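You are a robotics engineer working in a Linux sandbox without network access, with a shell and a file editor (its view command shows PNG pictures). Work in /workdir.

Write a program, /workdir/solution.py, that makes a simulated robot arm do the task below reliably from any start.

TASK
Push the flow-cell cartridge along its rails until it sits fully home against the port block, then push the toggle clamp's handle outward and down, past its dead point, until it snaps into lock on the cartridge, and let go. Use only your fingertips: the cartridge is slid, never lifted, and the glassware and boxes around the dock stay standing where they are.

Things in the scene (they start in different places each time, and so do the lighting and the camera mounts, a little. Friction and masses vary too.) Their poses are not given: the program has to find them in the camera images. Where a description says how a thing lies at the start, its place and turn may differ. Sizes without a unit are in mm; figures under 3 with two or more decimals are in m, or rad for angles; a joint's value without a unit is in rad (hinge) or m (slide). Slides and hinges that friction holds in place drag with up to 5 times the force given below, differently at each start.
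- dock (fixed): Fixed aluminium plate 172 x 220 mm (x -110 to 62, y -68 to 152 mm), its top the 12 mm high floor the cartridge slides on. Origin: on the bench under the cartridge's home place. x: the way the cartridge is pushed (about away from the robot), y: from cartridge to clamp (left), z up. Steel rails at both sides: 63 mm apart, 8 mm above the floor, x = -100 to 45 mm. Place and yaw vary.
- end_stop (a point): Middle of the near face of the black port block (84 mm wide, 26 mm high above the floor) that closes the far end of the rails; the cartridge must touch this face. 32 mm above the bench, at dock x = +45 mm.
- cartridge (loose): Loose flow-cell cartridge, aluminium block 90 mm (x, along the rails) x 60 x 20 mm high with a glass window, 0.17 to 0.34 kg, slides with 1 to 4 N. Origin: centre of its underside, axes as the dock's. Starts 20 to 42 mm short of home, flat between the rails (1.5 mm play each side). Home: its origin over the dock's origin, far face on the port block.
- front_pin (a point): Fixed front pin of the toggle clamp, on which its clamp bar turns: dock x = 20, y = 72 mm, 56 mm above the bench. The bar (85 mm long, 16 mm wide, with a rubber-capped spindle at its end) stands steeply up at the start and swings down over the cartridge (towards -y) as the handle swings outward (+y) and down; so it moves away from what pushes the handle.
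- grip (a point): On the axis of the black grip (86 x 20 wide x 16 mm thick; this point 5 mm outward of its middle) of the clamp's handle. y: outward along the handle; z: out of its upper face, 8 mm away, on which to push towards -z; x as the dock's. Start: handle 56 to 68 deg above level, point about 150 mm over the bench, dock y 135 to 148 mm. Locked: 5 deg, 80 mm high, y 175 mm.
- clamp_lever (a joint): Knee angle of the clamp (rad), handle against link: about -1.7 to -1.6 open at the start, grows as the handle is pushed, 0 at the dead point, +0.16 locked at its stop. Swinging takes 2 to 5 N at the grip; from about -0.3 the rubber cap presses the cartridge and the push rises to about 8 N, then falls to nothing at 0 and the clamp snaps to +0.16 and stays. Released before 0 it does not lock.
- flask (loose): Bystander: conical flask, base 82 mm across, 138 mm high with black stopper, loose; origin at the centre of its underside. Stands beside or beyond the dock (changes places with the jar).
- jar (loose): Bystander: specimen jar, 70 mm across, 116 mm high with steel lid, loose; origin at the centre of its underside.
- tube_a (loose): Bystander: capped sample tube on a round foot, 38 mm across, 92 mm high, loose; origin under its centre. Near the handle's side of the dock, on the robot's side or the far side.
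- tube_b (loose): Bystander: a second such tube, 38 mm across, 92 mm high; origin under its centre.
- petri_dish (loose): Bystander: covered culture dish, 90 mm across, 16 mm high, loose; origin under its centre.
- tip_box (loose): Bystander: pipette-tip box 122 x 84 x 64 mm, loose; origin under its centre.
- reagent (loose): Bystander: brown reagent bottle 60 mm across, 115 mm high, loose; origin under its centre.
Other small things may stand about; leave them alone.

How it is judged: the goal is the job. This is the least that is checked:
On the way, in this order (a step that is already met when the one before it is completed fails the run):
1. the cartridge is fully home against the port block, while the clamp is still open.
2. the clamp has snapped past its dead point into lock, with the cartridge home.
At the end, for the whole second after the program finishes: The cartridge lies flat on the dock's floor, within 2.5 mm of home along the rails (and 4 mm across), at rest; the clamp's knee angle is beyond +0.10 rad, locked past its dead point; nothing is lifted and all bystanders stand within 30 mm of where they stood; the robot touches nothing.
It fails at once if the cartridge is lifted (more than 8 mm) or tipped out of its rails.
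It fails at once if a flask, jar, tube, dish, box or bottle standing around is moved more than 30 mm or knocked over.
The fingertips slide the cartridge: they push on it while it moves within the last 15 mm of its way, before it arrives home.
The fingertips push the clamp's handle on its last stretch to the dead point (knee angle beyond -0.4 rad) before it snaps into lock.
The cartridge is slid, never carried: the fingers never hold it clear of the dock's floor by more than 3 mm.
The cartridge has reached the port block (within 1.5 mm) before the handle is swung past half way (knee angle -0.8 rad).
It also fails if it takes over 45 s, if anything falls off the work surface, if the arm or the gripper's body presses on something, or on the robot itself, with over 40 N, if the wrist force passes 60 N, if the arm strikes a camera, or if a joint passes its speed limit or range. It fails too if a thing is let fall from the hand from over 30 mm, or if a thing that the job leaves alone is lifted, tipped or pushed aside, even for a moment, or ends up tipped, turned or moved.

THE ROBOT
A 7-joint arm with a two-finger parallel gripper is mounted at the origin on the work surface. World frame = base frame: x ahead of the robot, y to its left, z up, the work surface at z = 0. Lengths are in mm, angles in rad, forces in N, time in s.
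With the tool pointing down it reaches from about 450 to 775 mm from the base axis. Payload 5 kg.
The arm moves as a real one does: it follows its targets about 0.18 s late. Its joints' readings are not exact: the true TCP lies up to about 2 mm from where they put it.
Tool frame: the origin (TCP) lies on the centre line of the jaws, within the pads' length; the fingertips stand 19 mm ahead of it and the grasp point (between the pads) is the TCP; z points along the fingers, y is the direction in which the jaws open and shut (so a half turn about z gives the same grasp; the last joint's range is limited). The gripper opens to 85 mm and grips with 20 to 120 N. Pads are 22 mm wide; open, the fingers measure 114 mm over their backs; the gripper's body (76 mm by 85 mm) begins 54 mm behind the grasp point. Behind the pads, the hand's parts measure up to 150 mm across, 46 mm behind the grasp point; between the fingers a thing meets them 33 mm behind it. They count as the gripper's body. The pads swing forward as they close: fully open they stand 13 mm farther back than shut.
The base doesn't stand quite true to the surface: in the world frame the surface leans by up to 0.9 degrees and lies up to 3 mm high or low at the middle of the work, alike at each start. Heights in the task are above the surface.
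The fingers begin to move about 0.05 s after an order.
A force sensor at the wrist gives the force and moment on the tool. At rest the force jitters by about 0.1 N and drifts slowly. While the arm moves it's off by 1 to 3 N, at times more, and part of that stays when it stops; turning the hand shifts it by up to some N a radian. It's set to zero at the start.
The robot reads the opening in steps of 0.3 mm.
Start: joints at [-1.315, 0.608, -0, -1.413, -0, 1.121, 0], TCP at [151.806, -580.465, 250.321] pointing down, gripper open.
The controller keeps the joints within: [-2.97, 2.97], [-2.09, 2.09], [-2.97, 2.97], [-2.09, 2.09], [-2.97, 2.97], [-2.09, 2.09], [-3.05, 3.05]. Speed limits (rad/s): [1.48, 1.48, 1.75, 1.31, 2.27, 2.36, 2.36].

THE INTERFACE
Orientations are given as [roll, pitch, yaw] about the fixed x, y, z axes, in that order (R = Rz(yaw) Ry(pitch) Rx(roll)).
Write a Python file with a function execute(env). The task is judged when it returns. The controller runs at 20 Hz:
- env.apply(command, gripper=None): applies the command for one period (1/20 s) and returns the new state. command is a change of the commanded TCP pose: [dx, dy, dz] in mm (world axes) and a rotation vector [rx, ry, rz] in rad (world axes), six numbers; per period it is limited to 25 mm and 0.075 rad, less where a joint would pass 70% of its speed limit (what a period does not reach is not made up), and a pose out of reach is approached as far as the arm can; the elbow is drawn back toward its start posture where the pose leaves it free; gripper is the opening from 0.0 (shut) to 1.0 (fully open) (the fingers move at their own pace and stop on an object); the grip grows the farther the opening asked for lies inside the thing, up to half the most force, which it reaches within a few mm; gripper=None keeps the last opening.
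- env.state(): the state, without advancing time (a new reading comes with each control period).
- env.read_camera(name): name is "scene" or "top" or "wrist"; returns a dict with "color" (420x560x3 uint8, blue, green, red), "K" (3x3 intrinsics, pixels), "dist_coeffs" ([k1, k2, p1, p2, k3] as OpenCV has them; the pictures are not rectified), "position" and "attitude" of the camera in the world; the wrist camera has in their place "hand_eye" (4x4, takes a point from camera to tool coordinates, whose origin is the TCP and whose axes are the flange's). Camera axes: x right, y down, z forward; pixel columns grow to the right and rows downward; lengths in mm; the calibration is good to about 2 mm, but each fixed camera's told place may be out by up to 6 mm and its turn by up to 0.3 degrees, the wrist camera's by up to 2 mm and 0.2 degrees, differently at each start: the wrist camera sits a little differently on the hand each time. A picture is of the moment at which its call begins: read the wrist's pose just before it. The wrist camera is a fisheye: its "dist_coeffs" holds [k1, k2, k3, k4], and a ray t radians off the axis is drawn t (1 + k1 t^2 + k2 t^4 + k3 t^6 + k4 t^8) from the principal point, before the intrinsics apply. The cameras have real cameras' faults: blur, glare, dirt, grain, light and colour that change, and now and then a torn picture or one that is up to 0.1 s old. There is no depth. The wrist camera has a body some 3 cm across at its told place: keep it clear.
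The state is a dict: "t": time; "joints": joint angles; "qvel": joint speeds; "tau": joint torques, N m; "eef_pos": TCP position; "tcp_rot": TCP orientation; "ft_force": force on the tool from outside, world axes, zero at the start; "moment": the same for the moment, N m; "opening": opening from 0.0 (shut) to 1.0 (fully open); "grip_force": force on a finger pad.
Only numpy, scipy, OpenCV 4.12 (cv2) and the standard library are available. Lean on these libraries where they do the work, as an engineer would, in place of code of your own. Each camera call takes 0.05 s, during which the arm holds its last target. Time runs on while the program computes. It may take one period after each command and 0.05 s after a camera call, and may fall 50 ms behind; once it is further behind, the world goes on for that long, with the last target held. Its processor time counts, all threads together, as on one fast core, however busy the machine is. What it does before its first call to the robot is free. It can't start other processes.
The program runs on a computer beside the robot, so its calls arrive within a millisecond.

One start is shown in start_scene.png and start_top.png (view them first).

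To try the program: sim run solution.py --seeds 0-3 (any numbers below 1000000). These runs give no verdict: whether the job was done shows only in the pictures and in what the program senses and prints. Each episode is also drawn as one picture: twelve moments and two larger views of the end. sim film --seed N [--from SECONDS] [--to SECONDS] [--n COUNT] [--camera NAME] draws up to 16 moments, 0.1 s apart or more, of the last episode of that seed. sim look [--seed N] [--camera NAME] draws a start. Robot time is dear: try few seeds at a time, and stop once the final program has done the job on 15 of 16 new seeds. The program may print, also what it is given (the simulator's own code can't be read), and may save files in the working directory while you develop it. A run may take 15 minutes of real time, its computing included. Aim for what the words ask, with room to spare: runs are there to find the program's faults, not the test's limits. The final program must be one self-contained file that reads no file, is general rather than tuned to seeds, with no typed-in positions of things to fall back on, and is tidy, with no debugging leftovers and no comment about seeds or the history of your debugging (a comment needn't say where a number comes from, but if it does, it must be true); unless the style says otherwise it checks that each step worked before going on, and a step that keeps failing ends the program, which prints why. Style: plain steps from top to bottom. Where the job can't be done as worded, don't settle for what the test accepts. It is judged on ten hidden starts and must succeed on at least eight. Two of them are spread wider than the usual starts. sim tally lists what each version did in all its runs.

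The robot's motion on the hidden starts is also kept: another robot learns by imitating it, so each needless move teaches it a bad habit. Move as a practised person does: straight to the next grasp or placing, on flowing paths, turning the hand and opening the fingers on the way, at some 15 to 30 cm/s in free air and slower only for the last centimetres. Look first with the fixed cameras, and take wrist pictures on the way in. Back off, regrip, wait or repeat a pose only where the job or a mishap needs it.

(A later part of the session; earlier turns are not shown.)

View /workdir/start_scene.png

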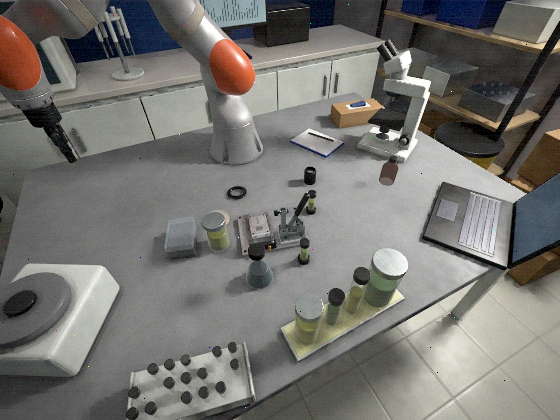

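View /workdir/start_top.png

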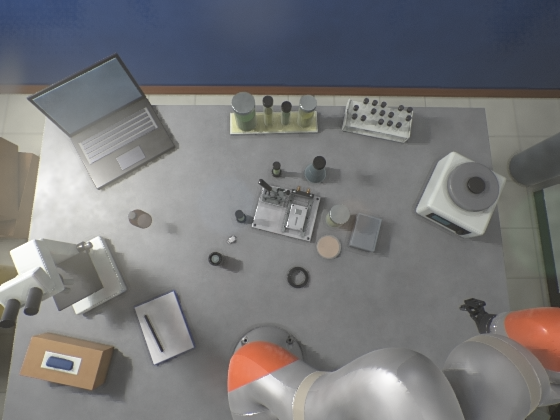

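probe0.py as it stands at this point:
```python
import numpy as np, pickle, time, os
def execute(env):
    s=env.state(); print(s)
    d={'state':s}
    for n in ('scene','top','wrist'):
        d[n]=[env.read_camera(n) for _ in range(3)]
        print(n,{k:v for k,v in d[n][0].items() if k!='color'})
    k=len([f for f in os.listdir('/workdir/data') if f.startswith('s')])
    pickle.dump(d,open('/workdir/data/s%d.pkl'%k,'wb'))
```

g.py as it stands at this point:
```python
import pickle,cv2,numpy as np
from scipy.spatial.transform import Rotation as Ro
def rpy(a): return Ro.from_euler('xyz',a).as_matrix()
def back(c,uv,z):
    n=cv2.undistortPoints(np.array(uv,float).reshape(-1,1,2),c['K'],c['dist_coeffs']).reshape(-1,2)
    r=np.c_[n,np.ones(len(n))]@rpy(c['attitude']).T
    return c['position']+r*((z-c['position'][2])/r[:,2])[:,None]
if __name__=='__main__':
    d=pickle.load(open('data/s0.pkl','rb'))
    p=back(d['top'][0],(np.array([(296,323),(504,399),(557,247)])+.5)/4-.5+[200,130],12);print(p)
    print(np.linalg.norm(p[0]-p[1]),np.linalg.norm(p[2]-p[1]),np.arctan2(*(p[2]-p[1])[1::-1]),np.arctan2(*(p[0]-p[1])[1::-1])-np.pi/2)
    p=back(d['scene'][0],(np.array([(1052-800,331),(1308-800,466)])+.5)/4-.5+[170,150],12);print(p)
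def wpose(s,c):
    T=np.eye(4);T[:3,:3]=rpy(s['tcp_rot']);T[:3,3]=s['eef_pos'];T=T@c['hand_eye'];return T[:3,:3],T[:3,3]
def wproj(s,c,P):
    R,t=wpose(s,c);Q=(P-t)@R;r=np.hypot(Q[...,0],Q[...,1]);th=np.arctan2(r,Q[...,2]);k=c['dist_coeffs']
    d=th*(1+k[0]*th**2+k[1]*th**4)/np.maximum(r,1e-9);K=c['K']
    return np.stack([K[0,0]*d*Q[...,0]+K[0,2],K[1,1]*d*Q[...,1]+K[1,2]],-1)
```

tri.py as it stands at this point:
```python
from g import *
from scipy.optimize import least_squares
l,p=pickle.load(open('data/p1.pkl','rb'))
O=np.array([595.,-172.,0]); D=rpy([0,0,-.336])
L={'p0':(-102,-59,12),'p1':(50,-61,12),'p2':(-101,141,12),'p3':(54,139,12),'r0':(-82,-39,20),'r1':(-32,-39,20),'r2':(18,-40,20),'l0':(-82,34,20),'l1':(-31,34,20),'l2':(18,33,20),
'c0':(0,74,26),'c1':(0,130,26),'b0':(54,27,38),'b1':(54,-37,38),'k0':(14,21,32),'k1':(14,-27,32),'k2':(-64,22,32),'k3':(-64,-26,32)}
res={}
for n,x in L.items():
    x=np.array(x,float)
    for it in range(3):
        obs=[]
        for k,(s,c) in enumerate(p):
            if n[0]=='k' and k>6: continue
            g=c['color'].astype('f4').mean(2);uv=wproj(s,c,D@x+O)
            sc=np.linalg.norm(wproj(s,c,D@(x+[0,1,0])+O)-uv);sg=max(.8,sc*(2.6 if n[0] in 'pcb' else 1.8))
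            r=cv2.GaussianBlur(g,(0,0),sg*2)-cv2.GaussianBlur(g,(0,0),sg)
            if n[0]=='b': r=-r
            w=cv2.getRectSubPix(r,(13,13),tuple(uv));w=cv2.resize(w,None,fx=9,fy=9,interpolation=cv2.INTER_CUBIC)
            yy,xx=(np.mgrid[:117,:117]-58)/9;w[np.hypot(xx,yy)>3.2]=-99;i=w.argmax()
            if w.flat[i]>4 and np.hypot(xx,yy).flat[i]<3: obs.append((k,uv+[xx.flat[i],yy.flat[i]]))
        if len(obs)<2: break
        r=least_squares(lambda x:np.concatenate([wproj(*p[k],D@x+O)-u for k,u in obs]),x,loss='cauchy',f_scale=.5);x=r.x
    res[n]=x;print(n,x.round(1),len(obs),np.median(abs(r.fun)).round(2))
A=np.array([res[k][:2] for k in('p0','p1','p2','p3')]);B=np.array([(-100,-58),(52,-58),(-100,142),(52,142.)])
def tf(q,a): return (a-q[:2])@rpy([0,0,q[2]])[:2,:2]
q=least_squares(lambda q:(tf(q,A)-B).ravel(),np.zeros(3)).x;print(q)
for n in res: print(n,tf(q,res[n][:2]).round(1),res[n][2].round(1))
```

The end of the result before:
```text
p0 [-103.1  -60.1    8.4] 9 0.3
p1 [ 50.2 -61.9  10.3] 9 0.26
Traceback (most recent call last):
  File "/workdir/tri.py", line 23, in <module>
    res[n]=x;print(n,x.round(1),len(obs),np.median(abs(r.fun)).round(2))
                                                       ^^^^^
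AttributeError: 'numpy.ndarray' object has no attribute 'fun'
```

```bash
cd /workdir; sed -i "s/res\[n\]=x;print(n,x.round(1),len(obs),np.median(abs(r.fun)).round(2))/res[n]=x;print(n,x.round(1),len(obs),np.median(abs(getattr(r,'fun',9))).round(2))/; s/'p2':(-101,141,12)/'p2':(-100,140,9)/; s/\[:2\] for k in('p0','p1','p2','p3')/[:2] for k in('p0','p1','p2','p3')/" tri.py; python3 tri.py
```

```text
p0 [-103.1  -60.1    8.4] 9 0.3
p1 [ 50.2 -61.9  10.3] 9 0.26
p2 [-104.6  143.8    2.4] 3 0.28
p3 [ 56.  138.9  13.8] 3 0.1
r0 [-82.1 -38.9  18.5] 9 0.2
r1 [-31.6 -39.   19.8] 9 0.2
r2 [ 18.3 -39.9  19.5] 9 0.26
l0 [-81.1  34.9  18.5] 8 0.18
l1 [-30.4  33.5  19.8] 9 0.17
l2 [20.  32.7 19.6] 9 0.22
c0 [ 0.6 72.8 27.1] 9 0.34
c1 [  1.6 125.1  28.6] 9 0.26
b0 [52.3 26.3 37.8] 9 0.35
b1 [ 51.6 -34.9  36.9] 9 0.32
k0 [14.  20.7 31.8] 6 0.21
k1 [ 12.9 -27.   32.8] 5 0.12
k2 [-64.1  21.8  30.6] 6 0.18
k3 [-65.2 -26.5  28.8] 6 0.23
[-1.98835998 -2.18505941 -0.01464656]
p0 [-100.2  -59.4] 8.4
p1 [ 53.  -58.9] 10.3
p2 [-104.7  144.4] 2.4
p3 [ 55.9 141.9] 13.8
r0 [-79.6 -37.9] 18.5
r1 [-29.1 -37.2] 19.8
r2 [ 20.9 -37.4] 19.5
l0 [-79.6  35.9] 18.5
l1 [-29.   35.3] 19.8
l2 [21.5 35.2] 19.6
c0 [ 1.5 75.1] 27.1
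c1 [  1.7 127.3] 28.6
b0 [53.8 29.3] 37.8
b1 [ 54.1 -31.9] 36.9
k0 [15.7 23.1] 31.8
k1 [ 15.3 -24.5] 32.8
k2 [-62.4  23.1] 30.6
k3 [-62.8 -25.2] 28.8
```

```bash
cd /workdir; cat > probe0.py <<'E'
import pickle, os, time
def execute(env):
    d={'state':env.state()}
    for n in ('scene','top'): d[n]=[env.read_camera(n) for _ in range(2)]
    pickle.dump(d,open('/workdir/data/s%d_%d.pkl'%(int(d['top'][0]['position'][0]*1000),os.getpid()),'wb'))
E
sim run probe0.py --seeds 1-14 | tail -3; ls data
cat > lag.py <<'E'
import pickle,numpy as np
l,p=pickle.load(open('data/p1.pkl','rb'))
m=np.array([s['eef_pos'] for s,c in l]);c=np.array([c for s,c in l]);t=np.array([s['t'] for s,c in l])
N=9;idx=[i for i in range(N,120)]
A=np.concatenate([np.stack([c[i-j]-c[i-N+1] for j in range(N-1)],1) for i in idx]);b=np.concatenate([m[i]-c[i-N+1] for i in idx])
w=np.linalg.lstsq(A,b,rcond=None)[0];print(w,w.sum(),abs(A@w-b).max())
from scipy.optimize import least_squares
def sim(a):
    x=y=c[0];o=[]
    for k in range(120):
        x=x+a[0]*(c[k]-x);y=y+a[1]*(x-y);o.append(y)
    return (np.array(o)-m[:120]).ravel()
r=least_squares(sim,[.3,.4]);print(r.x,abs(r.fun).max())
E
python3 lag.py
```

```text
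seed 14: ran (1.5 s)
  peaks (forces smoothed over 0.04 s; joint_speed as a share of its limit): {'wrist_N': 0.07, 'joint_speed': 0.0}
14 run
p1.pkl
s0.pkl
s263821_4976.pkl
s274660_4973.pkl
s275244_5781.pkl
s276814_4166.pkl
s278797_4979.pkl
s279001_4160.pkl
s282681_4970.pkl
s287285_5787.pkl
s290179_5784.pkl
s293654_5778.pkl
s295570_4165.pkl
s302933_6586.pkl
s305552_4164.pkl
s308174_6589.pkl
[-0.07993886  0.33899013  0.08577871  0.24761972  0.25234221 -0.15345865
  0.45389228 -0.39036637] 0.7548591847255071 0.635817649805503
[0.36718816 0.36717755] 2.1700831067504964
```

```bash
cd /workdir; cat >> lag.py <<'E'
def sim(a,n=3):
    X=np.tile(c[0],(n,1));o=[]
    for k in range(120):
        u=c[k]
        for j in range(n): X[j]+=a[0]*(u-X[j]);u=X[j]
        o.append(u.copy())
    return (np.array(o)-m[:120]).ravel()
for n in (2,3,4,5):
    r=least_squares(sim,[.4],args=(n,));print(n,r.x,abs(r.fun).max())
E
python3 lag.py
cat > coarse.py <<'E'
import cv2,numpy as np
from scipy.spatial.transform import Rotation
def row(a,b,n): return np.linspace(a,b,n)
PLATE_SCREWS=np.array([(x,y,12.5) for x in(-101,53) for y in(-59,143)],float)
PORT_BLOCK=row((53,-36,36),(53,36,36),7)
OPEN_GRIP=row((20,124,118),(20,154,176),6)
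RUBBER_CAP=np.array([(20,42,124.)])
CLEAR_METAL=np.vstack([row((-55,-15,32),(-10,-15,32),3),row((-55,15,32),(-10,15,32),3),row((-85,70,12),(-85,120,12),3),row((-45,70,12),(-45,120,12),2)])
def log_gray(pic): return np.log(cv2.cvtColor(pic['color'],cv2.COLOR_BGR2GRAY).astype(np.float32)+12)
def project_fixed(pic,P):
    Q=(P-pic['position'])@Rotation.from_euler('xyz',pic['attitude']).as_matrix()
    x,y=Q[...,0]/Q[...,2],Q[...,1]/Q[...,2];r2=x*x+y*y;k1,k2,p1,p2,k3=pic['dist_coeffs']
    g=1+r2*(k1+r2*(k2+r2*k3));K=pic['K']
    return np.stack([K[0,0]*(x*g+2*p1*x*y+p2*(r2+2*x*x))+K[0,2],K[1,1]*(y*g+2*p2*x*y+p1*(r2+2*y*y))+K[1,2]],-1).astype(np.float32)
def find(pics,dbg=False):
    cell,pad=4.,48
    xs,ys=np.arange(380,860,cell),np.arange(-420,420,cell)
    X,Y=np.meshgrid(xs[0]+cell*np.arange(-pad,len(xs)+pad),ys[0]+cell*np.arange(-pad,len(ys)+pad),indexing='ij')
    terms=[]
    for pic in pics:
        g=cv2.GaussianBlur(log_gray(pic),(0,0),.7)
        dark=np.clip(cv2.morphologyEx(g,cv2.MORPH_BLACKHAT,cv2.getStructuringElement(cv2.MORPH_ELLIPSE,(13,13))),0,.8)/.8
        spot=np.clip(cv2.morphologyEx(g,cv2.MORPH_BLACKHAT,cv2.getStructuringElement(cv2.MORPH_ELLIPSE,(5,5))),0,.3)/.3
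        bright=np.clip(g-cv2.blur(g,(61,61)),-.4,.2)/.4
        for pts,im,w in ((PORT_BLOCK,dark,1),(OPEN_GRIP,dark,1),(RUBBER_CAP,dark,.3),(PLATE_SCREWS,spot,1),(CLEAR_METAL,bright-dark,1)):
            for z in np.unique(pts[:,2]):
                layer=cv2.remap(im,project_fixed(pic,np.dstack([X,Y,np.full_like(X,z)])),None,cv2.INTER_LINEAR)*np.float32(w/len(pts))
                terms+=[(p,layer) for p in pts[pts[:,2]==z]]
    yaws=np.radians(np.arange(-60,61,1.5));S=np.zeros((len(yaws),len(xs),len(ys)),np.float32)
    for s,a in zip(S,yaws):
        c,sn=np.cos(a),np.sin(a)
        for p,layer in terms:
            i,j=pad+round((c*p[0]-sn*p[1])/cell),pad+round((sn*p[0]+c*p[1])/cell)
            s+=layer[i:i+len(xs),j:j+len(ys)]
    k,i,j=np.unravel_index(S.argmax(),S.shape);best=S.max()
    M=S.max(0);M[max(0,i-8):i+9,max(0,j-8):j+9]=-9
    return np.array([xs[i],ys[j],yaws[k]]),best/len(pics),M.max()/len(pics)
if __name__=='__main__':
    import glob,pickle,time
    out=[]
    for f in sorted(glob.glob('data/s*.pkl')):
        d=pickle.load(open(f,'rb'));t=time.process_time()
        q,b,b2=find([d['top'][0],d['scene'][0]]);t=time.process_time()-t
        qt,bt,bt2=find([d['top'][1]]);qs,bs,bs2=find([d['scene'][1]])
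        print(f[5:12],q.round(2),'%.2f %.2f t=%.2f'%(b,b2,t),'top',(qt-q).round(2),'%.2f %.2f'%(bt,bt2),'scene',(qs-q).round(2),'%.2f %.2f'%(bs,bs2))
        for n in('top','scene'):
            pic=d[n][0];R=Rotation.from_euler('z',q[2]);W=lambda p:R.apply(p)+[q[0],q[1],0]
            c=project_fixed(pic,W([-10,40,40])).astype(int)-50;im=cv2.resize(pic['color'][c[1]:c[1]+100,c[0]:c[0]+100],None,fx=3,fy=3,interpolation=cv2.INTER_CUBIC)
            for u in project_fixed(pic,W(np.vstack([PLATE_SCREWS,PORT_BLOCK,OPEN_GRIP,RUBBER_CAP]))): cv2.circle(im,tuple(((u-c+.5)*3).astype(int)),1,(0,0,255),-1)
            out.append(im)
    cv2.imwrite('a.png',np.vstack([np.hstack(out[i:i+6]) for i in range(0,30,6)]))
E
python3 coarse.py
```

View /workdir/a.png

```text
[-0.07993886  0.33899013  0.08577871  0.24761972  0.25234221 -0.15345865
  0.45389228 -0.39036637] 0.7548591847255071 0.635817649805503
[0.36718816 0.36717755] 2.1700831067504964
2 [0.36718286] 2.170082498442909
3 [0.46536923] 1.3581570642112695
4 [0.53721899] 1.0798284104795357
5 [0.59205907] 0.955049860458189
s0.pkl [ 5.88e+02 -1.80e+02 -4.20e-01] 2.36 1.70 t=0.53 top [0. 0. 0.] 2.85 1.85 scene [-8.    4.    0.05] 2.34 2.31
s263821 [ 5.24e+02  1.20e+02 -1.80e-01] 2.49 1.85 t=0.30 top [0. 4. 0.] 3.10 2.12 scene [-8.    0.   -0.08] 2.28 2.00
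s274660 [ 5.28e+02 -2.00e+01 -5.00e-02] 2.61 1.85 t=0.29 top [0. 0. 0.] 3.11 1.90 scene [20.  -4.   0.1] 2.66 1.93
s275244 [ 5.16e+02 -1.52e+02 -2.60e-01] 2.90 1.61 t=0.27 top [ 0.   -4.    0.03] 3.33 2.01 scene [4.   0.   0.03] 2.78 2.22
s276814 [ 5.52e+02 -7.60e+01 -2.90e-01] 2.56 1.58 t=0.27 top [4. 0. 0.] 3.24 1.80 scene [-8.    4.    0.03] 2.71 2.27
s278797 [4.68e+02 2.40e+01 2.40e-01] 2.64 1.92 t=0.27 top [ 0. -4.  0.] 2.94 2.05 scene [ 4. -4.  0.] 2.40 2.17
s279001 [6.04e+02 1.36e+02 3.70e-01] 2.48 1.42 t=0.31 top [-4.    0.   -0.03] 2.73 1.69 scene [ 0. -4.  0.] 2.87 1.78
s282681 [ 5.76e+02  8.00e+01 -1.30e-01] 2.54 1.86 t=0.31 top [4. 0. 0.] 2.80 1.77 scene [-4.  0.  0.] 2.50 2.48
s287285 [ 5.32e+02  8.00e+00 -2.10e-01] 2.13 1.52 t=0.30 top [0. 0. 0.] 3.00 1.92 scene [ 280.   -420.     -0.84] 1.76 1.68
s290179 [ 5.32e+02  2.40e+01 -3.40e-01] 2.11 1.28 t=0.20 top [0.   4.   0.03] 2.14 1.33 scene [0. 0. 0.] 2.43 2.15
s293654 [ 5.68e+02 -1.00e+02  2.10e-01] 2.72 1.75 t=0.22 top [4.   8.   0.03] 3.07 1.77 scene [-8.    8.    0.03] 3.06 1.99
s295570 [ 6.4e+02  0.0e+00 -2.9e-01] 2.50 1.80 t=0.19 top [4. 0. 0.] 3.14 1.93 scene [-4.  4.  0.] 2.65 2.00
s302933 [ 6.28e+02  1.20e+01 -1.60e-01] 2.45 1.61 t=0.20 top [12.  4.  0.] 2.84 1.65 scene [0. 0. 0.] 2.95 2.20
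s305552 [ 6.24e+02 -1.04e+02  1.00e-01] 2.94 1.71 t=0.24 top [-4.   -4.   -0.05] 3.18 1.86 scene [-4.  4.  0.] 3.17 2.44
s308174 [ 5.16e+02 -1.80e+02  2.90e-01] 2.48 1.47 t=0.20 top [4. 4. 0.] 2.55 1.97 scene [-4.  0.  0.] 2.85 2.04
```

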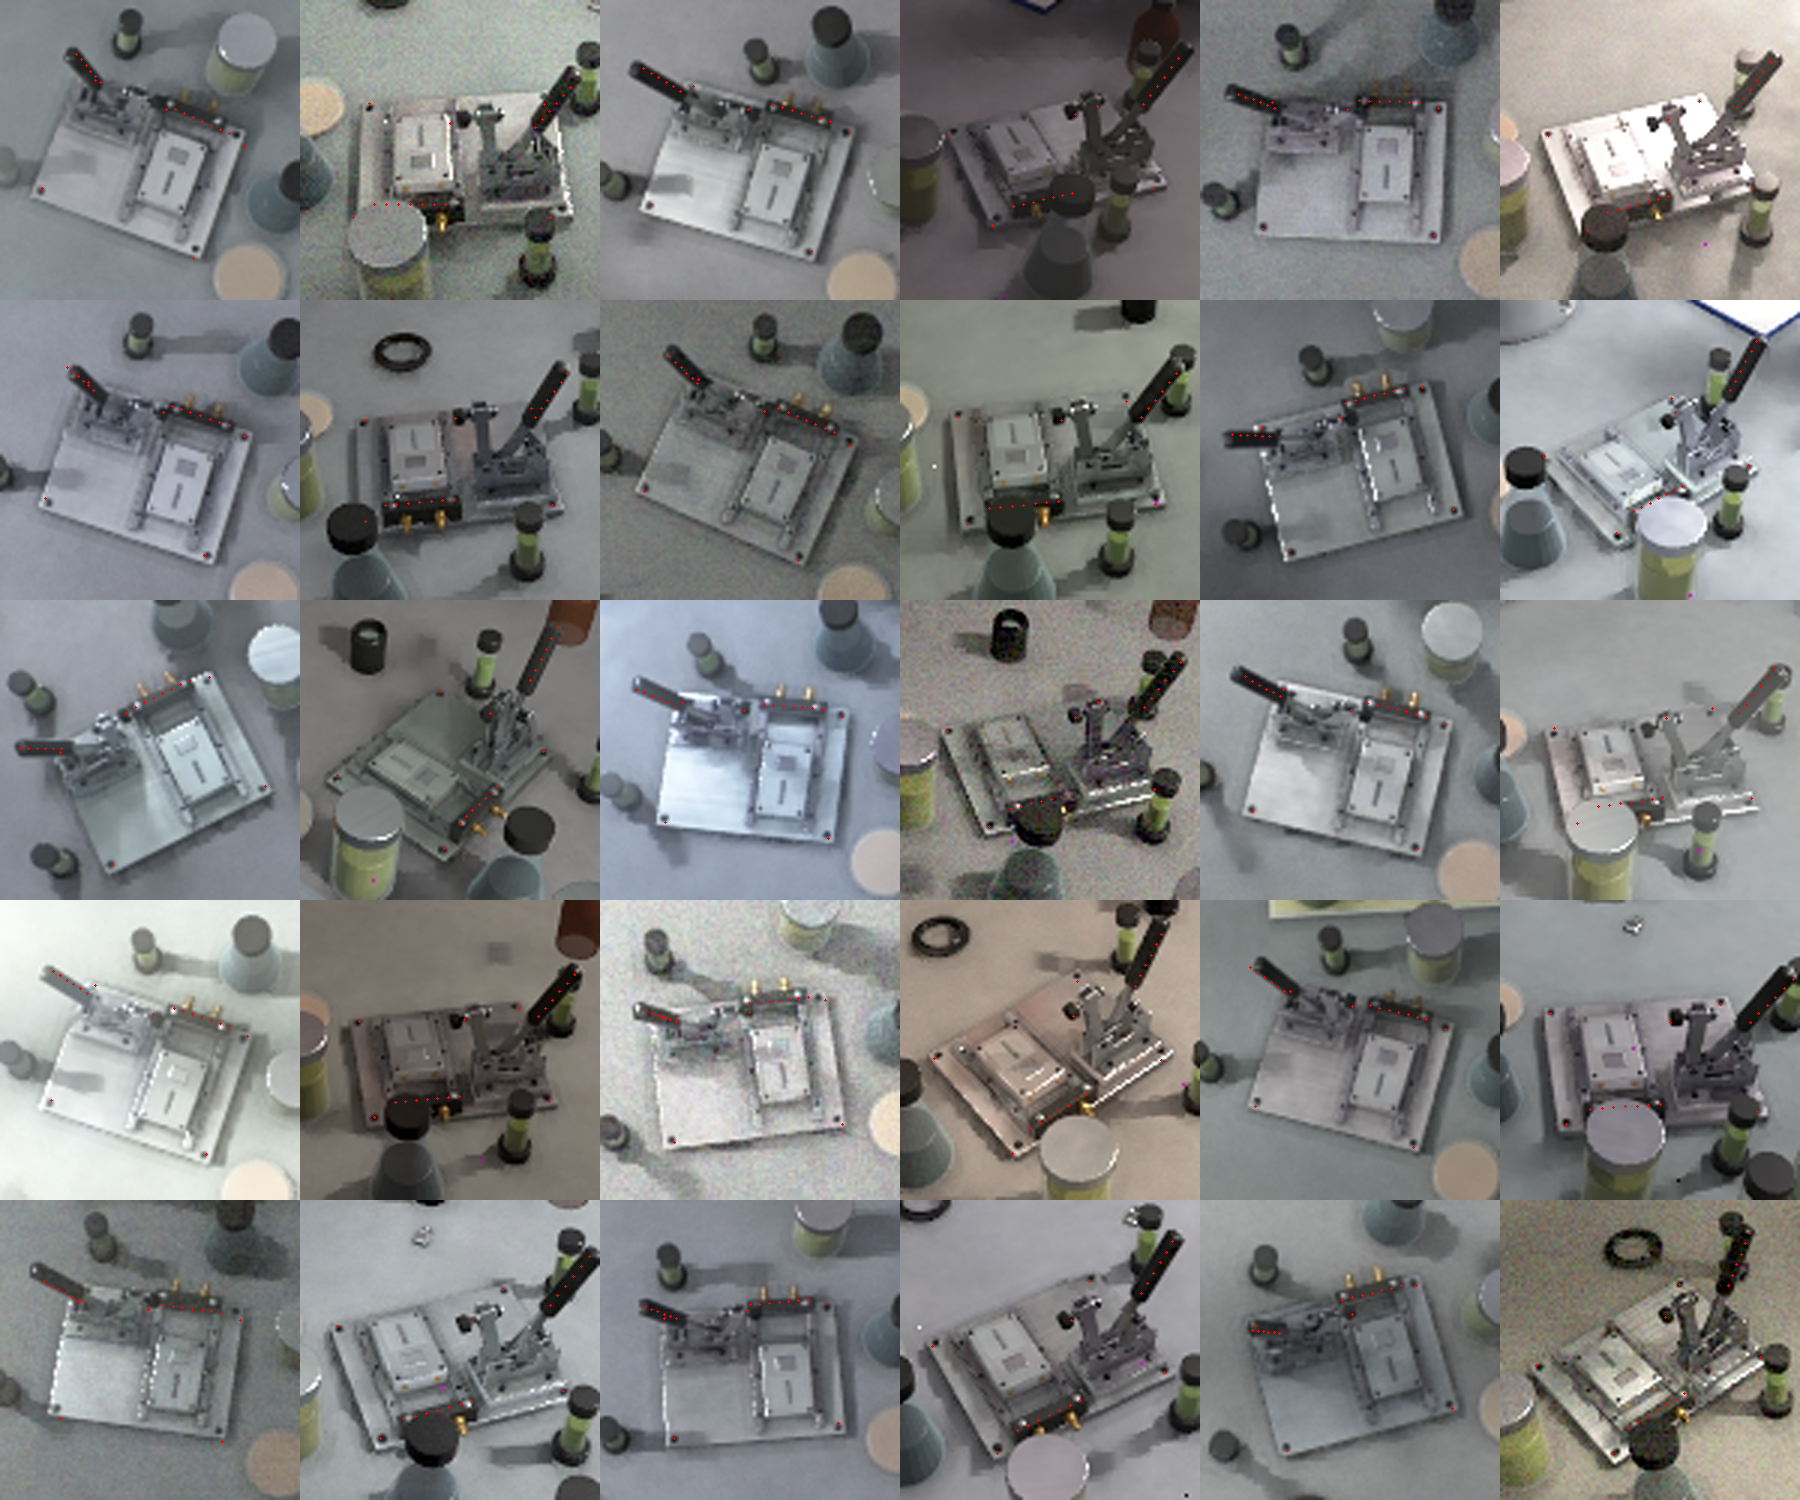

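```bash
cd /workdir; cat > solution.py <<'E'
"""Slide the flow-cell cartridge home and lock the toggle clamp, with shut fingertips.

The fixed cameras find the dock, wrist pictures taken on the way in refine its pose
from its screw heads, and both pushes end on the force of a hard stop.
Lengths are in mm, angles in rad, forces in N. A frame is [x, y, z, yaw] in the world.
A hand pose in a frame is [x, y, z of the fingertips, tilt about x, turn about z].
"""
import cv2
import numpy as np
from scipy.interpolate import BSpline
from scipy.optimize import least_squares
from scipy.spatial.transform import Rotation

cv2.setNumThreads(1)

# The robot.
PERIOD = 0.05
TIP_AHEAD = 19.0                 # fingertips ahead of the TCP
PAD_HALF_WIDTH = 11.0
TIP_TO_WRIST = 297.0
SHOULDER_HEIGHT = 360.0
WRIST_REACH = (435.0, 780.0)     # from the shoulder, well within the elbow's range
LAG_STAGES, LAG_GAIN = 4, 0.537  # chain of low-pass filters that models the arm's lag
ACCELERATION = 600.0
POINT_DOWN = Rotation.from_euler("x", np.pi)

# The dock's looks, in its own frame.
PLATE_SCREWS = np.array([(x, y, 12.5) for x in (-101, 53) for y in (-59, 143)])
RAIL_SCREWS = np.array([(x, y, 20.5) for x in (-80, -29.5, 21) for y in (-36.5, 36.5)])
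CLAMP_SCREWS = np.array([(1, 76, 28.0), (1, 128, 28.0)])
BLOCK_SCREWS = np.array([(53.5, y, 38.5) for y in (-30.5, 30.5)])
CARTRIDGE_SCREWS = np.array([(x, y, 32.0) for x in (-39, 39) for y in (-24, 24)])
PORT_BLOCK = np.linspace((53, -36, 36), (53, 36, 36), 7)
OPEN_GRIP = np.linspace((20, 124, 118), (20, 154, 176), 6)
RUBBER_CAP = np.array([(20, 42, 124.0)])
BARE_METAL = np.array([(x, y, 32.0) for x in (-55, -32, -10) for y in (-15, 15)]
                      + [(x, y, 12.0) for x in (-85, -45) for y in (70, 95, 120)])
SCREWS = np.vstack([PLATE_SCREWS, RAIL_SCREWS, CLAMP_SCREWS, BLOCK_SCREWS])
SCREW_SCALES = [2.8] * 4 + [2.0] * 6 + [2.8] * 2 + [-2.8] * 2   # negative: a bright head

# The two pushes, in the dock's frame.
PUSH_Z = 22.0                    # above the rails, 10 mm below the cartridge's top
HOME_X = -45.0 - PAD_HALF_WIDTH  # fingertips when the cartridge is home
WIDEST_GAP = 50.0                # room left for the cartridge until it has been seen
GRIP_X = 20.0
LOCKED_Z = 88.0                  # upper face of the locked grip
HANDLE_TILT = 0.43               # keeps the backs of the fingers off the steep handle
OVERTRAVEL = 9.0                 # how far a push may go on past the expected stop
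STOP_FORCE = 10.0
JAM_FORCE = 35.0
BUMP_FORCE = 15.0
TRIES = 3


class Failure(Exception):
    """A step could not be done."""


# ---------------------------------------------------------------- geometry

def turn_z(points, angle):
    c, s = np.cos(angle), np.sin(angle)
    return np.asarray(points, float) @ np.array([[c, s, 0], [-s, c, 0], [0, 0, 1]])


def to_world(frame, points):
    return turn_z(points, frame[3]) + frame[:3]


def to_frame(frame, points):
    return turn_z(points - frame[:3], -frame[3])


def project_fixed(picture, points):
    """Pixels of world points in a fixed camera's picture."""
    rays = (points - picture["position"]) @ Rotation.from_euler("xyz", picture["attitude"]).as_matrix()
    x, y = rays[..., 0] / rays[..., 2], rays[..., 1] / rays[..., 2]
    k1, k2, p1, p2, k3 = picture["dist_coeffs"]
    r2 = x * x + y * y
    radial = 1 + r2 * (k1 + r2 * (k2 + r2 * k3))
    drawn = np.stack([x * radial + 2 * p1 * x * y + p2 * (r2 + 2 * x * x),
                      y * radial + 2 * p2 * x * y + p1 * (r2 + 2 * y * y)], -1)
    return drawn * np.diag(picture["K"])[:2] + picture["K"][:2, 2]


def project_wrist(picture, points):
    """Pixels of world points in a wrist picture that carries its world pose."""
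    rays = (points - picture["pose"][:3, 3]) @ picture["pose"][:3, :3]
    off_axis = np.hypot(rays[..., 0], rays[..., 1]) + 1e-9
    t = np.arctan2(off_axis, rays[..., 2])
    radius = t * np.polyval([*picture["dist_coeffs"][::-1], 1], t * t)
    drawn = rays[..., :2] * (radius / off_axis)[..., None]
    return drawn * np.diag(picture["K"])[:2] + picture["K"][:2, 2]


# ---------------------------------------------------------------- vision

def log_gray(picture):
    """Brightness on a log scale, so that contrasts do not depend on the exposure."""
    return np.log(cv2.cvtColor(picture["color"], cv2.COLOR_BGR2GRAY).astype(np.float32) + 12)


def sample(image, pixels):
    return cv2.remap(image, pixels.astype(np.float32), None, cv2.INTER_LINEAR)


def darkness(gray, size, full):
    """0 to 1: how much darker than their surroundings things under `size` pixels wide are."""
    disc = cv2.getStructuringElement(cv2.MORPH_ELLIPSE, (size, size))
    return np.minimum(cv2.morphologyEx(gray, cv2.MORPH_BLACKHAT, disc) / full, 1)


def search_bench(top, scene):
    """The dock frame whose dark and bright parts best match both pictures, and its score."""
    cell, pad = 4.0, 48
    xs, ys = np.arange(360, 840, cell), np.arange(-420, 420, cell)
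    grid = np.meshgrid(*[v[0] + cell * np.arange(-pad, len(v) + pad) for v in (xs, ys)], indexing="ij")
    points, layers = [], []
    for picture, share in ((top, 0.65), (scene, 0.35)):
        gray = cv2.GaussianBlur(log_gray(picture), (0, 0), 0.7)
        dark, spots = darkness(gray, 13, 0.8), darkness(gray, 5, 0.3)
        bright = np.clip((gray - cv2.blur(gray, (61, 61))) / 0.4, -1, 0.5)
        for part, evidence in ((PORT_BLOCK, dark), (OPEN_GRIP, dark), (RUBBER_CAP, 0.3 * dark),
                               (PLATE_SCREWS, spots), (BARE_METAL, bright - dark)):
            for z in np.unique(part[:, 2]):
                plane = np.dstack([*grid, np.full_like(grid[0], z)])
                layer = sample(evidence, project_fixed(picture, plane)) * (share / len(part))
                for point in part[part[:, 2] == z]:
                    points.append(point)
                    layers.append(layer)
    yaws = np.radians(np.arange(-60, 61, 1.5))
    scores = np.zeros((len(yaws), len(xs), len(ys)), np.float32)
    for score, yaw in zip(scores, yaws):
        for layer, (i, j, _) in zip(layers, np.rint(turn_z(points, yaw) / cell).astype(int) + pad):
            score += layer[i:i + len(xs), j:j + len(ys)]
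    k, i, j = np.unravel_index(scores.argmax(), scores.shape)
    return np.array([xs[i], ys[j], 0.0, yaws[k]]), scores.max()


def screw_map(picture, gray, frame, centre, reach, scale):
    """0 to 1: how like a screw head the picture is, on a level 1 mm grid around `centre`."""
    rim = 8
    x, y = np.mgrid[-reach[0] - rim:reach[0] + rim + 1, -reach[1] - rim:reach[1] + rim + 1]
    plane = to_world(frame, centre + np.dstack([x, y, 0 * x]))
    patch = cv2.GaussianBlur(sample(gray, project_wrist(picture, plane)), (0, 0), abs(scale)) * np.sign(scale)
    xx, xy, yy = (cv2.Sobel(patch, cv2.CV_32F, *order) / 4 for order in ((2, 0), (1, 1), (0, 2)))
    least_curvature = np.maximum((xx + yy) / 2 - np.hypot((xx - yy) / 2, xy), 0) * scale ** 2
    return (least_curvature / (least_curvature + 0.03))[rim:-rim, rim:-rim]


def fit_screws(picture, frame):
    """The dock frame near `frame` that fits the screw heads in a wrist picture, or None."""
    shift, slack, reach = 22, 3, 44
    gray = log_gray(picture)
    maps = [screw_map(picture, gray, frame, screw, (reach, reach), scale)
            for screw, scale in zip(SCREWS, SCREW_SCALES)]
    widened = [cv2.GaussianBlur(cv2.dilate(m, np.ones((3, 3))), (0, 0), 1) for m in maps]

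    # Try all shifts and turns of the whole pattern.
    yaws = np.radians(np.arange(-7, 7.1, 1))
    corners = [np.rint(turn_z(SCREWS, yaw) - SCREWS)[:, :2].astype(int) + reach - shift for yaw in yaws]
    scores = np.array([sum(m[i:i + 2 * shift + 1, j:j + 2 * shift + 1] for m, (i, j) in zip(widened, corner))
                       for corner in corners])
    k, *best = np.unravel_index(scores.argmax(), scores.shape)

    # Pick out each head near its place in the best pattern.
    model, seen = [], []
    for screw, m, (i, j) in zip(SCREWS, maps, corners[k] + best - slack):
        window = m[i:i + 2 * slack + 1, j:j + 2 * slack + 1]
        if window.max() > 0.25:
            weights = cv2.moments(np.maximum(window - 0.8 * window.max(), 0))
            offset = np.array([i + weights["m01"] / weights["m00"], j + weights["m10"] / weights["m00"]])
            model.append(screw)
            seen.append(screw + np.append(offset - reach, 0))
    if len(model) < 8:
        return None

    pixels = project_wrist(picture, to_world(frame, seen))
    fit = least_squares(lambda f: (project_wrist(picture, to_world(f, model)) - pixels).ravel(),
                        [*to_world(frame, (best[0] - shift, best[1] - shift, 0)), frame[3] + yaws[k]],
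                        loss="soft_l1", f_scale=0.4, x_scale=(1, 1, 1, 0.01), ftol=1e-3, max_nfev=12)
    agreeing = np.sum(np.hypot(*fit.fun.reshape(-1, 2).T) < 1.2)
    return fit.x if agreeing >= 8 and abs(fit.x[2]) < 12 else None


def measure_gap(picture, frame):
    """How far short of home the cartridge is in a wrist picture, or None."""
    middle, reach = 26, 32
    gray = log_gray(picture)
    score = sum(screw_map(picture, gray, frame, screw - (middle, 0, 0), (reach, 2), 2.0).max(axis=1)
                for screw in CARTRIDGE_SCREWS)
    return float(middle + reach - score.argmax()) if score.max() > 1.3 else None


class Dock:
    """What the cameras have told about the dock and its cartridge."""

    def __init__(self, env):
        self.env = env
        self.fits, self.gaps = [], []
        for _ in range(TRIES):
            self.rough, score = search_bench(env.read_camera("top"), env.read_camera("scene"))
            if score > 1.9:
                return
        raise Failure("the fixed cameras do not show the dock")

    def look(self):
        """Take a wrist picture; returns the cartridge's gap in it, or None."""
        state = self.env.state()
        picture = dict(self.env.read_camera("wrist"))
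        tool = np.eye(4)
        tool[:3, :3] = Rotation.from_euler("xyz", state["tcp_rot"]).as_matrix()
        tool[:3, 3] = state["eef_pos"]
        picture["pose"] = tool @ picture["hand_eye"]
        fit = fit_screws(picture, self.frame())
        if fit is None:
            return None
        self.fits.append(fit)
        gap = measure_gap(picture, fit)
        if gap is not None:
            self.gaps.append(gap)
        return gap

    def frame(self):
        """The median discards the odd torn or late picture."""
        return np.median(self.fits[-5:], axis=0) if self.fits else self.rough

    def cartridge_frame(self):
        frame = self.frame()
        gap = np.median(self.gaps) if len(self.gaps) > 1 else WIDEST_GAP
        return np.append(to_world(frame, (-gap, 0, 0)), frame[3])


# ---------------------------------------------------------------- motion

class Arm:
    """Moves the shut fingertips along smooth paths."""

    def __init__(self, env):
        self.env = env
        self.state = env.state()
        self.target = self.tcp_pose()
        self.lagged = np.tile(self.target, (LAG_STAGES, 1))
        self.hand = np.array([*self.tips(), 0.0, self.state["tcp_rot"][2]])
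        self.speed = 0.0

    def tcp_pose(self):
        rotation = Rotation.from_euler("xyz", self.state["tcp_rot"])
        return np.append(self.state["eef_pos"], (rotation * POINT_DOWN.inv()).as_rotvec())

    def tips(self):
        return self.state["eef_pos"] + Rotation.from_euler("xyz", self.state["tcp_rot"]).apply((0, 0, TIP_AHEAD))

    def force(self):
        return np.array(self.state["ft_force"])

    def command(self, hand):
        """Send a hand pose given in the world, for one period."""
        tips, rotation = hand[:3], Rotation.from_euler("xz", hand[3:])

        # Near the edges of the reach, lean the hand about its fingertips.
        wrist = tips + rotation.apply((0, 0, TIP_TO_WRIST))
        radius = np.hypot(*wrist[:2])
        limits = np.sqrt(np.square(WRIST_REACH) - (wrist[2] - SHOULDER_HEIGHT) ** 2)
        lean = np.arcsin((np.clip(radius, *limits) - radius) / TIP_TO_WRIST)
        rotation = Rotation.from_rotvec(lean / radius * np.array([-wrist[1], wrist[0], 0])) * rotation

        target = np.append(tips + rotation.apply((0, 0, TIP_AHEAD)), rotation.as_rotvec())
        turn = (rotation * Rotation.from_rotvec(self.target[3:]).inv()).as_rotvec()
        before = self.state["t"]
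        self.state = self.env.apply(np.append(target[:3] - self.target[:3], turn), gripper=0.0)

        # What the controller clipped off shows as a departure from the lag model.
        held = round((self.state["t"] - before) / PERIOD) - 1
        for value in [self.target] * held + [target]:
            for stage in self.lagged:
                stage += LAG_GAIN * (value - stage)
                value = stage
        departure = self.tcp_pose() - self.lagged[-1]
        tolerance = np.repeat((1.5, 0.01), 3)
        lost = departure - np.clip(departure, -tolerance, tolerance)
        self.lagged += lost
        self.target, self.hand = target + lost, hand

    def glide(self, get_frame, poses, speeds):
        """Follow the spline from here over `poses`, yielding the distance left after each period.

        `speeds` maps distance left to speed. The path eases after its frame as that is refined.
        """
        frame = get_frame().copy()
        poses = np.vstack([[*to_frame(frame, self.hand[:3]), self.hand[3], self.hand[4] - frame[3]], poses])
        degree = min(3, len(poses) - 1)
        knots = np.pad(np.linspace(0, 1, len(poses) - degree + 1), degree, "edge")
        path = BSpline(knots, poses, degree)
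        along = np.linspace(0, 1, 400)
        lengths = np.append(0, np.cumsum(np.linalg.norm(np.diff(path(along)[:, :3], axis=0), axis=1)))
        left = lengths[-1]
        while left > 0:
            periods = 1 + round((self.env.state()["t"] - self.state["t"]) / PERIOD)
            if periods > 3:
                periods, self.speed = 1, 0.0
            self.speed = min(self.speed + ACCELERATION * PERIOD,
                             np.interp(left, list(speeds), list(speeds.values())))
            left -= self.speed * PERIOD * min(periods, 2)
            frame += 0.25 * (get_frame() - frame)
            pose = path(np.interp(lengths[-1] - left, lengths, along))
            self.command(np.array([*to_world(frame, pose[:3]), pose[3], pose[4] + frame[3]]))
            yield left

    def glide_free(self, get_frame, poses, speeds):
        """A glide on which nothing should be touched, except while leaving a contact."""
        for step, left in enumerate(self.glide(get_frame, poses, speeds)):
            if step > 6 and np.linalg.norm(self.force()) > BUMP_FORCE:
                self.ease_off()
                raise Failure("the hand met something in free air")
            yield left

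    def move(self, get_frame, poses, speeds):
        for _ in self.glide_free(get_frame, poses, speeds):
            pass

    def ease_off(self):
        """Stop pressing: take the target back to where the fingertips are."""
        self.speed = 0.0
        self.command(np.append(self.tips(), self.hand[3:]))

    def settle(self):
        for _ in range(5):
            self.command(self.hand)


# ---------------------------------------------------------------- the steps

def reach_behind_cartridge(arm, dock):
    """Swing round the base above the glassware and come down behind the cartridge."""
    frame = dock.cartridge_frame()
    behind = HOME_X - 17
    start, end = arm.hand[:3], to_world(frame, (behind, 0, arm.hand[2]))
    bearing = (np.arctan2(start[1], start[0]) + np.arctan2(end[1], end[0])) / 2
    radius = (np.hypot(*start[:2]) + np.hypot(*end[:2])) / 2
    midway = to_frame(frame, turn_z((radius, 0, start[2]), bearing))
    poses = [(*midway, 0, (arm.hand[4] - frame[3]) / 3), (behind - 8, -10, 235, 0, 0), (behind, 0, 130, 0, 0),
             (behind, 0, 50, 0, 0), (behind, 0, PUSH_Z, 0, 0), (behind + 11, 0, PUSH_Z, 0, 0)]
    speeds = {0: 55, 25: 70, 110: 200, 300: 220, 420: 290}
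    for step, left in enumerate(arm.glide_free(dock.cartridge_frame, poses, speeds)):
        if 35 < left < 330 and step % 3 == 0:
            dock.look()
        if left < 100:
            for _ in range(3 * TRIES):
                if len(dock.fits) >= 3:
                    break
                arm.command(arm.hand)
                dock.look()
            else:
                raise Failure("the wrist camera cannot make out the dock")


def push_cartridge(arm, dock):
    """Push until a stop is felt and draw back; tells whether the cartridge is home."""
    unloaded = arm.force()
    stop_x = None
    poses = [(HOME_X - 8, 0, PUSH_Z, 0, 0), (HOME_X + OVERTRAVEL, 0, PUSH_Z, 0, 0)]
    for _ in arm.glide(dock.frame, poses, {OVERTRAVEL + 4: 12, OVERTRAVEL + 14: 55}):
        if np.linalg.norm(arm.force() - unloaded) > STOP_FORCE:
            stop_x = to_frame(dock.frame(), arm.tips())[0]
            break
    arm.ease_off()
    x = to_frame(dock.frame(), arm.tips())[0]
    arm.move(dock.frame, [(x - 7, 0, PUSH_Z, 0, 0), (x - 9, 0, PUSH_Z + 5, 0, 0)], {0: 80})
    gap = dock.look()
    print(f"cartridge: stop felt at {stop_x}, gap seen {gap}")
    if stop_x is None:
        return False
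    return abs(stop_x - HOME_X) < 5 if gap is None else gap < 2


def reach_handle(arm, dock):
    """Rise over the clamp bar and come down in front of the handle's upper face."""
    x, y, _ = to_frame(dock.frame(), arm.hand[:3])
    poses = [(x - 8, y, 120, 0.05, 0), ((x + GRIP_X) / 2 - 15, (y + 70) / 2, 185, 0.6 * HANDLE_TILT, 0),
             (GRIP_X, 72, 185, HANDLE_TILT, 0), (GRIP_X, 104, 162, HANDLE_TILT, 0)]
    arm.move(dock.frame, poses, {0: 80, 60: 200, 120: 240})


def push_handle(arm, dock):
    """Swing the handle down to its stop; tells whether it is locked."""
    unloaded = arm.force()
    poses = [(GRIP_X, 135, 150, HANDLE_TILT, 0), (GRIP_X, 166, 126, 0.6 * HANDLE_TILT, 0),
             (GRIP_X, 174, 102, 0.25 * HANDLE_TILT, 0), (GRIP_X, 174, LOCKED_Z - OVERTRAVEL, 0.2 * HANDLE_TILT, 0)]
    locked = False
    for _ in arm.glide(dock.frame, poses, {OVERTRAVEL + 4: 14, OVERTRAVEL + 16: 45, OVERTRAVEL + 45: 80}):
        push = np.linalg.norm(arm.force() - unloaded)
        height = to_frame(dock.frame(), arm.tips())[2] - LOCKED_Z
        locked = height < 5 and push > STOP_FORCE
        if locked or push > JAM_FORCE:
            break
    print(f"handle: {push:.0f} N at {height:.1f} mm above its locked height")
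    arm.ease_off()
    return locked


def lift_off(arm, dock):
    """Take the fingertips up and away from the grip."""
    x, y, z = to_frame(dock.frame(), arm.hand[:3])
    arm.move(dock.frame, [(x, y - 15, z + 70, arm.hand[3], 0)], {0: 40, 30: 170})
    arm.settle()


def execute(env):
    try:
        dock = Dock(env)
        arm = Arm(env)
        reach_behind_cartridge(arm, dock)

        for _ in range(TRIES):
            if push_cartridge(arm, dock):
                break
        else:
            raise Failure("the cartridge does not reach the port block")

        for _ in range(TRIES):
            reach_handle(arm, dock)
            locked = push_handle(arm, dock)
            lift_off(arm, dock)
            if locked:
                break
            dock.look()
        else:
            raise Failure("the clamp does not lock")
        print("Done: the cartridge is home and the clamp is locked.")
    except Failure as failure:
        print(f"Stopped: {failure}.")
E
cat > wrap.txt <<'E'

_execute=execute
def execute(env):
    import pickle,time
    class W:
        log=[];pics=[]
        def state(s): return env.state()
        def apply(s,c,gripper=None):
            st=env.apply(c,gripper=gripper);s.log.append((st,np.array(c)));return st
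        def read_camera(s,n):
            st=env.state();p=env.read_camera(n);s.pics.append((n,st,p));return p
    w=W();docks=[];init=Dock.__init__
    def i2(self,e): docks.append(self);init(self,e)
    Dock.__init__=i2
    try: _execute(w)
    finally:
        d=docks[0];k='%d_%d'%tuple(d.rough[:2]);print('key',k,'rough',d.rough.round(3),'fit',d.frame().round(3),'gaps',d.gaps,len(d.fits),'of',len(w.pics)-2)
        pickle.dump(dict(log=w.log,pics=w.pics,fits=d.fits,rough=d.rough,frame=d.frame()),open('/workdir/data/r%s.pkl'%k,'wb'))
E
cat > t1.py <<'E'
from g import *
import solution as S,time,glob
l,p=pickle.load(open('data/p1.pkl','rb'))
for s,c in p:
    R,t=wpose(s,c);T=np.eye(4);T[:3,:3]=R;T[:3,3]=t;c['pose']=T
    t0=time.process_time();f=S.fit_screws(c,np.array([588,-180,0,-.42]));g=S.measure_gap(c,f) if f is not None else None
    print(f if f is None else f.round(3),g,round(time.process_time()-t0,3))
for f in sorted(glob.glob('data/s*.pkl')):
    d=pickle.load(open(f,'rb'));t0=time.process_time();print(*S.search_bench(d['top'][0],d['scene'][0]),round(time.process_time()-t0,2))
E
OMP_NUM_THREADS=1 python3 -c "import numpy;numpy.set_printoptions(suppress=True);exec(open('t1.py').read())"
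```

```text
Traceback (most recent call last):
  File "<string>", line 1, in <module>
    import numpy;numpy.set_printoptions(suppress=True);exec(open('t1.py').read())
                                                       ~~~~^^^^^^^^^^^^^^^^^^^^^^
  File "<string>", line 6, in <module>
  File "/workdir/solution.py", line 155, in fit_screws
    maps = [screw_map(picture, gray, frame, screw, (reach, reach), scale)
            ~~~~~~~~~^^^^^^^^^^^^^^^^^^^^^^^^^^^^^^^^^^^^^^^^^^^^^^^^^^^^
  File "/workdir/solution.py", line 146, in screw_map
    xx, xy, yy = (cv2.Sobel(patch, cv2.CV_32F, *order) / 4 for order in ((2, 0), (1, 1), (0, 2)))
    ^^^^^^^^^^
  File "/workdir/solution.py", line 146, in <genexpr>
    xx, xy, yy = (cv2.Sobel(patch, cv2.CV_32F, *order) / 4 for order in ((2, 0), (1, 1), (0, 2)))
                  ~~~~~~~~~^^^^^^^^^^^^^^^^^^^^^^^^^^^
cv2.error: OpenCV(4.12.0) /io/opencv/modules/imgproc/src/filter.simd.hpp:3096: error: (-213:The function/feature is not implemented) Unsupported combination of buffer format (=6), and destination format (=5) in function 'getLinearColumnFilter'
```

```bash
cd /workdir; sed -i 's/cv2.Sobel(patch, cv2.CV_32F, \*order)/cv2.Sobel(patch, -1, *order)/' solution.py
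OMP_NUM_THREADS=1 python3 -c "import numpy;numpy.set_printoptions(suppress=True);exec(open('t1.py').read())"
```

```text
[ 594.504 -173.987   -0.374   -0.357] 24.0 0.087
[ 591.955 -173.461   -2.192   -0.349] 24.0 0.065
[ 591.407 -173.938   -2.904   -0.357] 24.0 0.068
[ 591.368 -175.07    -3.16    -0.354] 24.0 0.069
[ 592.532 -174.475   -1.812   -0.353] 24.0 0.069
[ 592.616 -174.536   -1.361   -0.354] 24.0 0.066
[ 592.517 -174.742   -1.092   -0.347] 24.0 0.068
[ 592.579 -174.26    -0.687   -0.353] 0.0 0.071
[ 592.512 -174.01    -1.554   -0.352] -1.0 0.071
[ 588.         -180.            0.           -0.41887902] 2.5189843 0.38
[524.         124.           0.          -0.18325957] 2.6769829 0.34
[528.         -20.           0.          -0.05235988] 2.7243028 0.3
[ 516.         -152.            0.           -0.26179939] 2.968286 0.32
[552.         -76.           0.          -0.28797933] 2.738197 0.3
[468.          24.           0.           0.23561945] 2.7393055 0.31
[600.        136.          0.          0.3403392] 2.5096753 0.32
[576.          80.           0.          -0.13089969] 2.5756247 0.31
[532.           8.           0.          -0.20943951] 2.3991458 0.28
[532.         24.          0.         -0.3403392] 2.0078015 0.31
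[572.         -96.           0.           0.23561945] 2.7506404 0.31
[644.           0.           0.          -0.28797933] 2.5230763 0.31
[632.          12.           0.          -0.18325957] 2.3893282 0.31
[ 620.         -108.            0.            0.05235988] 2.9169729 0.3
[ 516.         -180.            0.            0.28797933] 2.4240396 0.32
```

```bash
cd /workdir; python3 - <<'E'
s=open('solution.py').read()
s=s.replace('''    rim = 8
    x, y = np.mgrid[-reach[0] - rim:reach[0] + rim + 1, -reach[1] - rim:reach[1] + rim + 1]
    plane = to_world(frame, centre + np.dstack([x, y, 0 * x]))
    patch = cv2.GaussianBlur(sample(gray, project_wrist(picture, plane)), (0, 0), abs(scale)) * np.sign(scale)
''','''    rim, stride = 8, 4
    rows, columns = np.add(reach, rim)
    x, y = np.mgrid[-rows:rows + stride:stride, -columns:columns + stride:stride]
    sparse = project_wrist(picture, to_world(frame, centre + np.dstack([x, y, 0 * x])))
    pixels = cv2.warpAffine(sparse.astype(np.float32), stride * np.eye(2, 3), (2 * columns + 1, 2 * rows + 1))
    patch = cv2.GaussianBlur(sample(gray, pixels), (0, 0), abs(scale)) * (1 if scale > 0 else -1)
''')
s=s.replace('''    return np.array([xs[i], ys[j], 0.0, yaws[k]]), scores.max()
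''','''    best = scores.max()
    scores[:, max(i - 10, 0):i + 11, max(j - 10, 0):j + 11] = 0
    return np.array([xs[i], ys[j], 0.0, yaws[k]]), best / scores.max()
''').replace('best match both pictures, and its score."""','best match both pictures,\n    and by what factor it beats the best match elsewhere."""').replace("self.rough, score = search","self.rough, lead = search").replace("if score > 1.9","if lead > 1.1")
open('solution.py','w').write(s)
E
OMP_NUM_THREADS=1 python3 -c "import numpy;numpy.set_printoptions(suppress=True);exec(open('t1.py').read())" | head -9
cat > t2.py <<'E'
from g import *
import glob,sys
src=open('solution.py').read()
ds=[pickle.load(open(f,'rb')) for f in sorted(glob.glob('data/s*.pkl'))]
def load(reps):
    s=src
    for a,b in reps: assert a in s,a; s=s.replace(a,b)
    n={};exec(s,n);return n
base=load([]);truth=[base['search_bench'](d['top'][0],d['scene'][0])[0] for d in ds]
def glare(p,f,a):
    u=base['project_fixed'](p,base['to_world'](f,(0,60,40)));y,x=np.mgrid[:420,:560];w=a*np.exp(-((x-u[0])**2+(y-u[1])**2)/2/45**2)[...,None]
    return dict(p,color=(p['color']*(1-w)+255*w).astype('u1'))
V={'base':[], 'full.5':[('13, 0.8','13, 0.5'),('5, 0.3','5, 0.2')],
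'flank':[('(PLATE_SCREWS, spots),','(PLATE_SCREWS, spots),(np.array([(x,y,z) for x in (-6,46) for y,z in ((148,164),(154,176))]+[(20,172,208.)]),-0.7*dark),(np.array([(82,y,20.) for y in(-40,0,40)]+[(53,-58,36.)]),-0.5*dark),')],
'norm':[('dark, spots = darkness(gray, 13, 0.8), darkness(gray, 5, 0.3)','sd=np.sqrt(cv2.blur((gray-cv2.blur(gray,(41,41)))**2,(41,41)))+.05;dark, spots = darkness(gray, 13, 2*sd), darkness(gray, 5, .8*sd)')]}
V['both']=V['flank']+V['norm']
for k,r in V.items():
    n=load(r)
    for a in (0,.5):
        o=[]
        for d,t in zip(ds,truth):
            f,l=n['search_bench'](glare(d['top'][1],t,a),d['scene'][1]);o.append(l if np.abs(f-t).max()<20 else -l)
        print(k,a,np.round(o,2))
E
OMP_NUM_THREADS=1 python3 t2.py
```

```text
[ 594.502 -173.988   -0.361   -0.357] 24.0 0.032
[ 591.956 -173.462   -2.184   -0.349] 24.0 0.027
[ 591.406 -173.937   -2.894   -0.357] 24.0 0.033
[ 591.368 -175.07    -3.155   -0.354] 24.0 0.033
[ 592.532 -174.476   -1.799   -0.353] 24.0 0.031
[ 592.589 -174.5     -1.101   -0.354] 24.0 0.034
[ 592.516 -174.743   -1.074   -0.347] 24.0 0.028
[ 592.58  -174.257   -0.673   -0.353] 0.0 0.029
[ 592.511 -174.01    -1.54    -0.352] -1.0 0.041
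base 0 [1.59 1.5  1.63 1.95 1.75 1.7  1.72 1.4  1.55 1.7  1.73 1.43 1.59 1.76
 1.67]
base 0.5 [1.17 1.31 1.48 1.33 1.2  1.51 1.76 1.33 1.15 1.48 1.43 1.18 1.42 1.37
 1.05]
full.5 0 [1.63 1.53 1.6  1.82 1.58 1.73 1.83 1.45 1.69 1.71 1.76 1.52 1.56 1.73
 1.67]
full.5 0.5 [1.22 1.43 1.47 1.4  1.2  1.5  1.66 1.29 1.37 1.47 1.4  1.3  1.21 1.52
 1.03]
flank 0 [1.8  1.68 1.6  2.11 2.11 1.72 1.88 1.58 1.62 1.93 1.93 1.57 1.79 2.14
 1.58]
flank 0.5 [ 1.16  1.36  1.43  1.43  1.2   1.49  1.93  1.42  1.13  1.5   1.41  1.32
  1.37  1.6  -1.03]
norm 0 [1.7  1.57 1.63 1.76 1.67 1.77 1.78 1.48 1.67 1.66 1.77 1.53 1.58 1.84
 1.67]
norm 0.5 [1.51 1.44 1.51 1.66 1.57 1.62 1.79 1.38 1.61 1.61 1.68 1.37 1.46 1.9
 1.37]
both 0 [1.95 1.74 1.6  1.95 1.94 1.8  1.99 1.69 1.79 1.87 1.88 1.67 1.82 2.16
 1.6 ]
both 0.5 [1.7  1.66 1.47 1.77 1.74 1.57 2.   1.56 1.7  1.63 1.69 1.47 1.52 2.2
 1.3 ]
```

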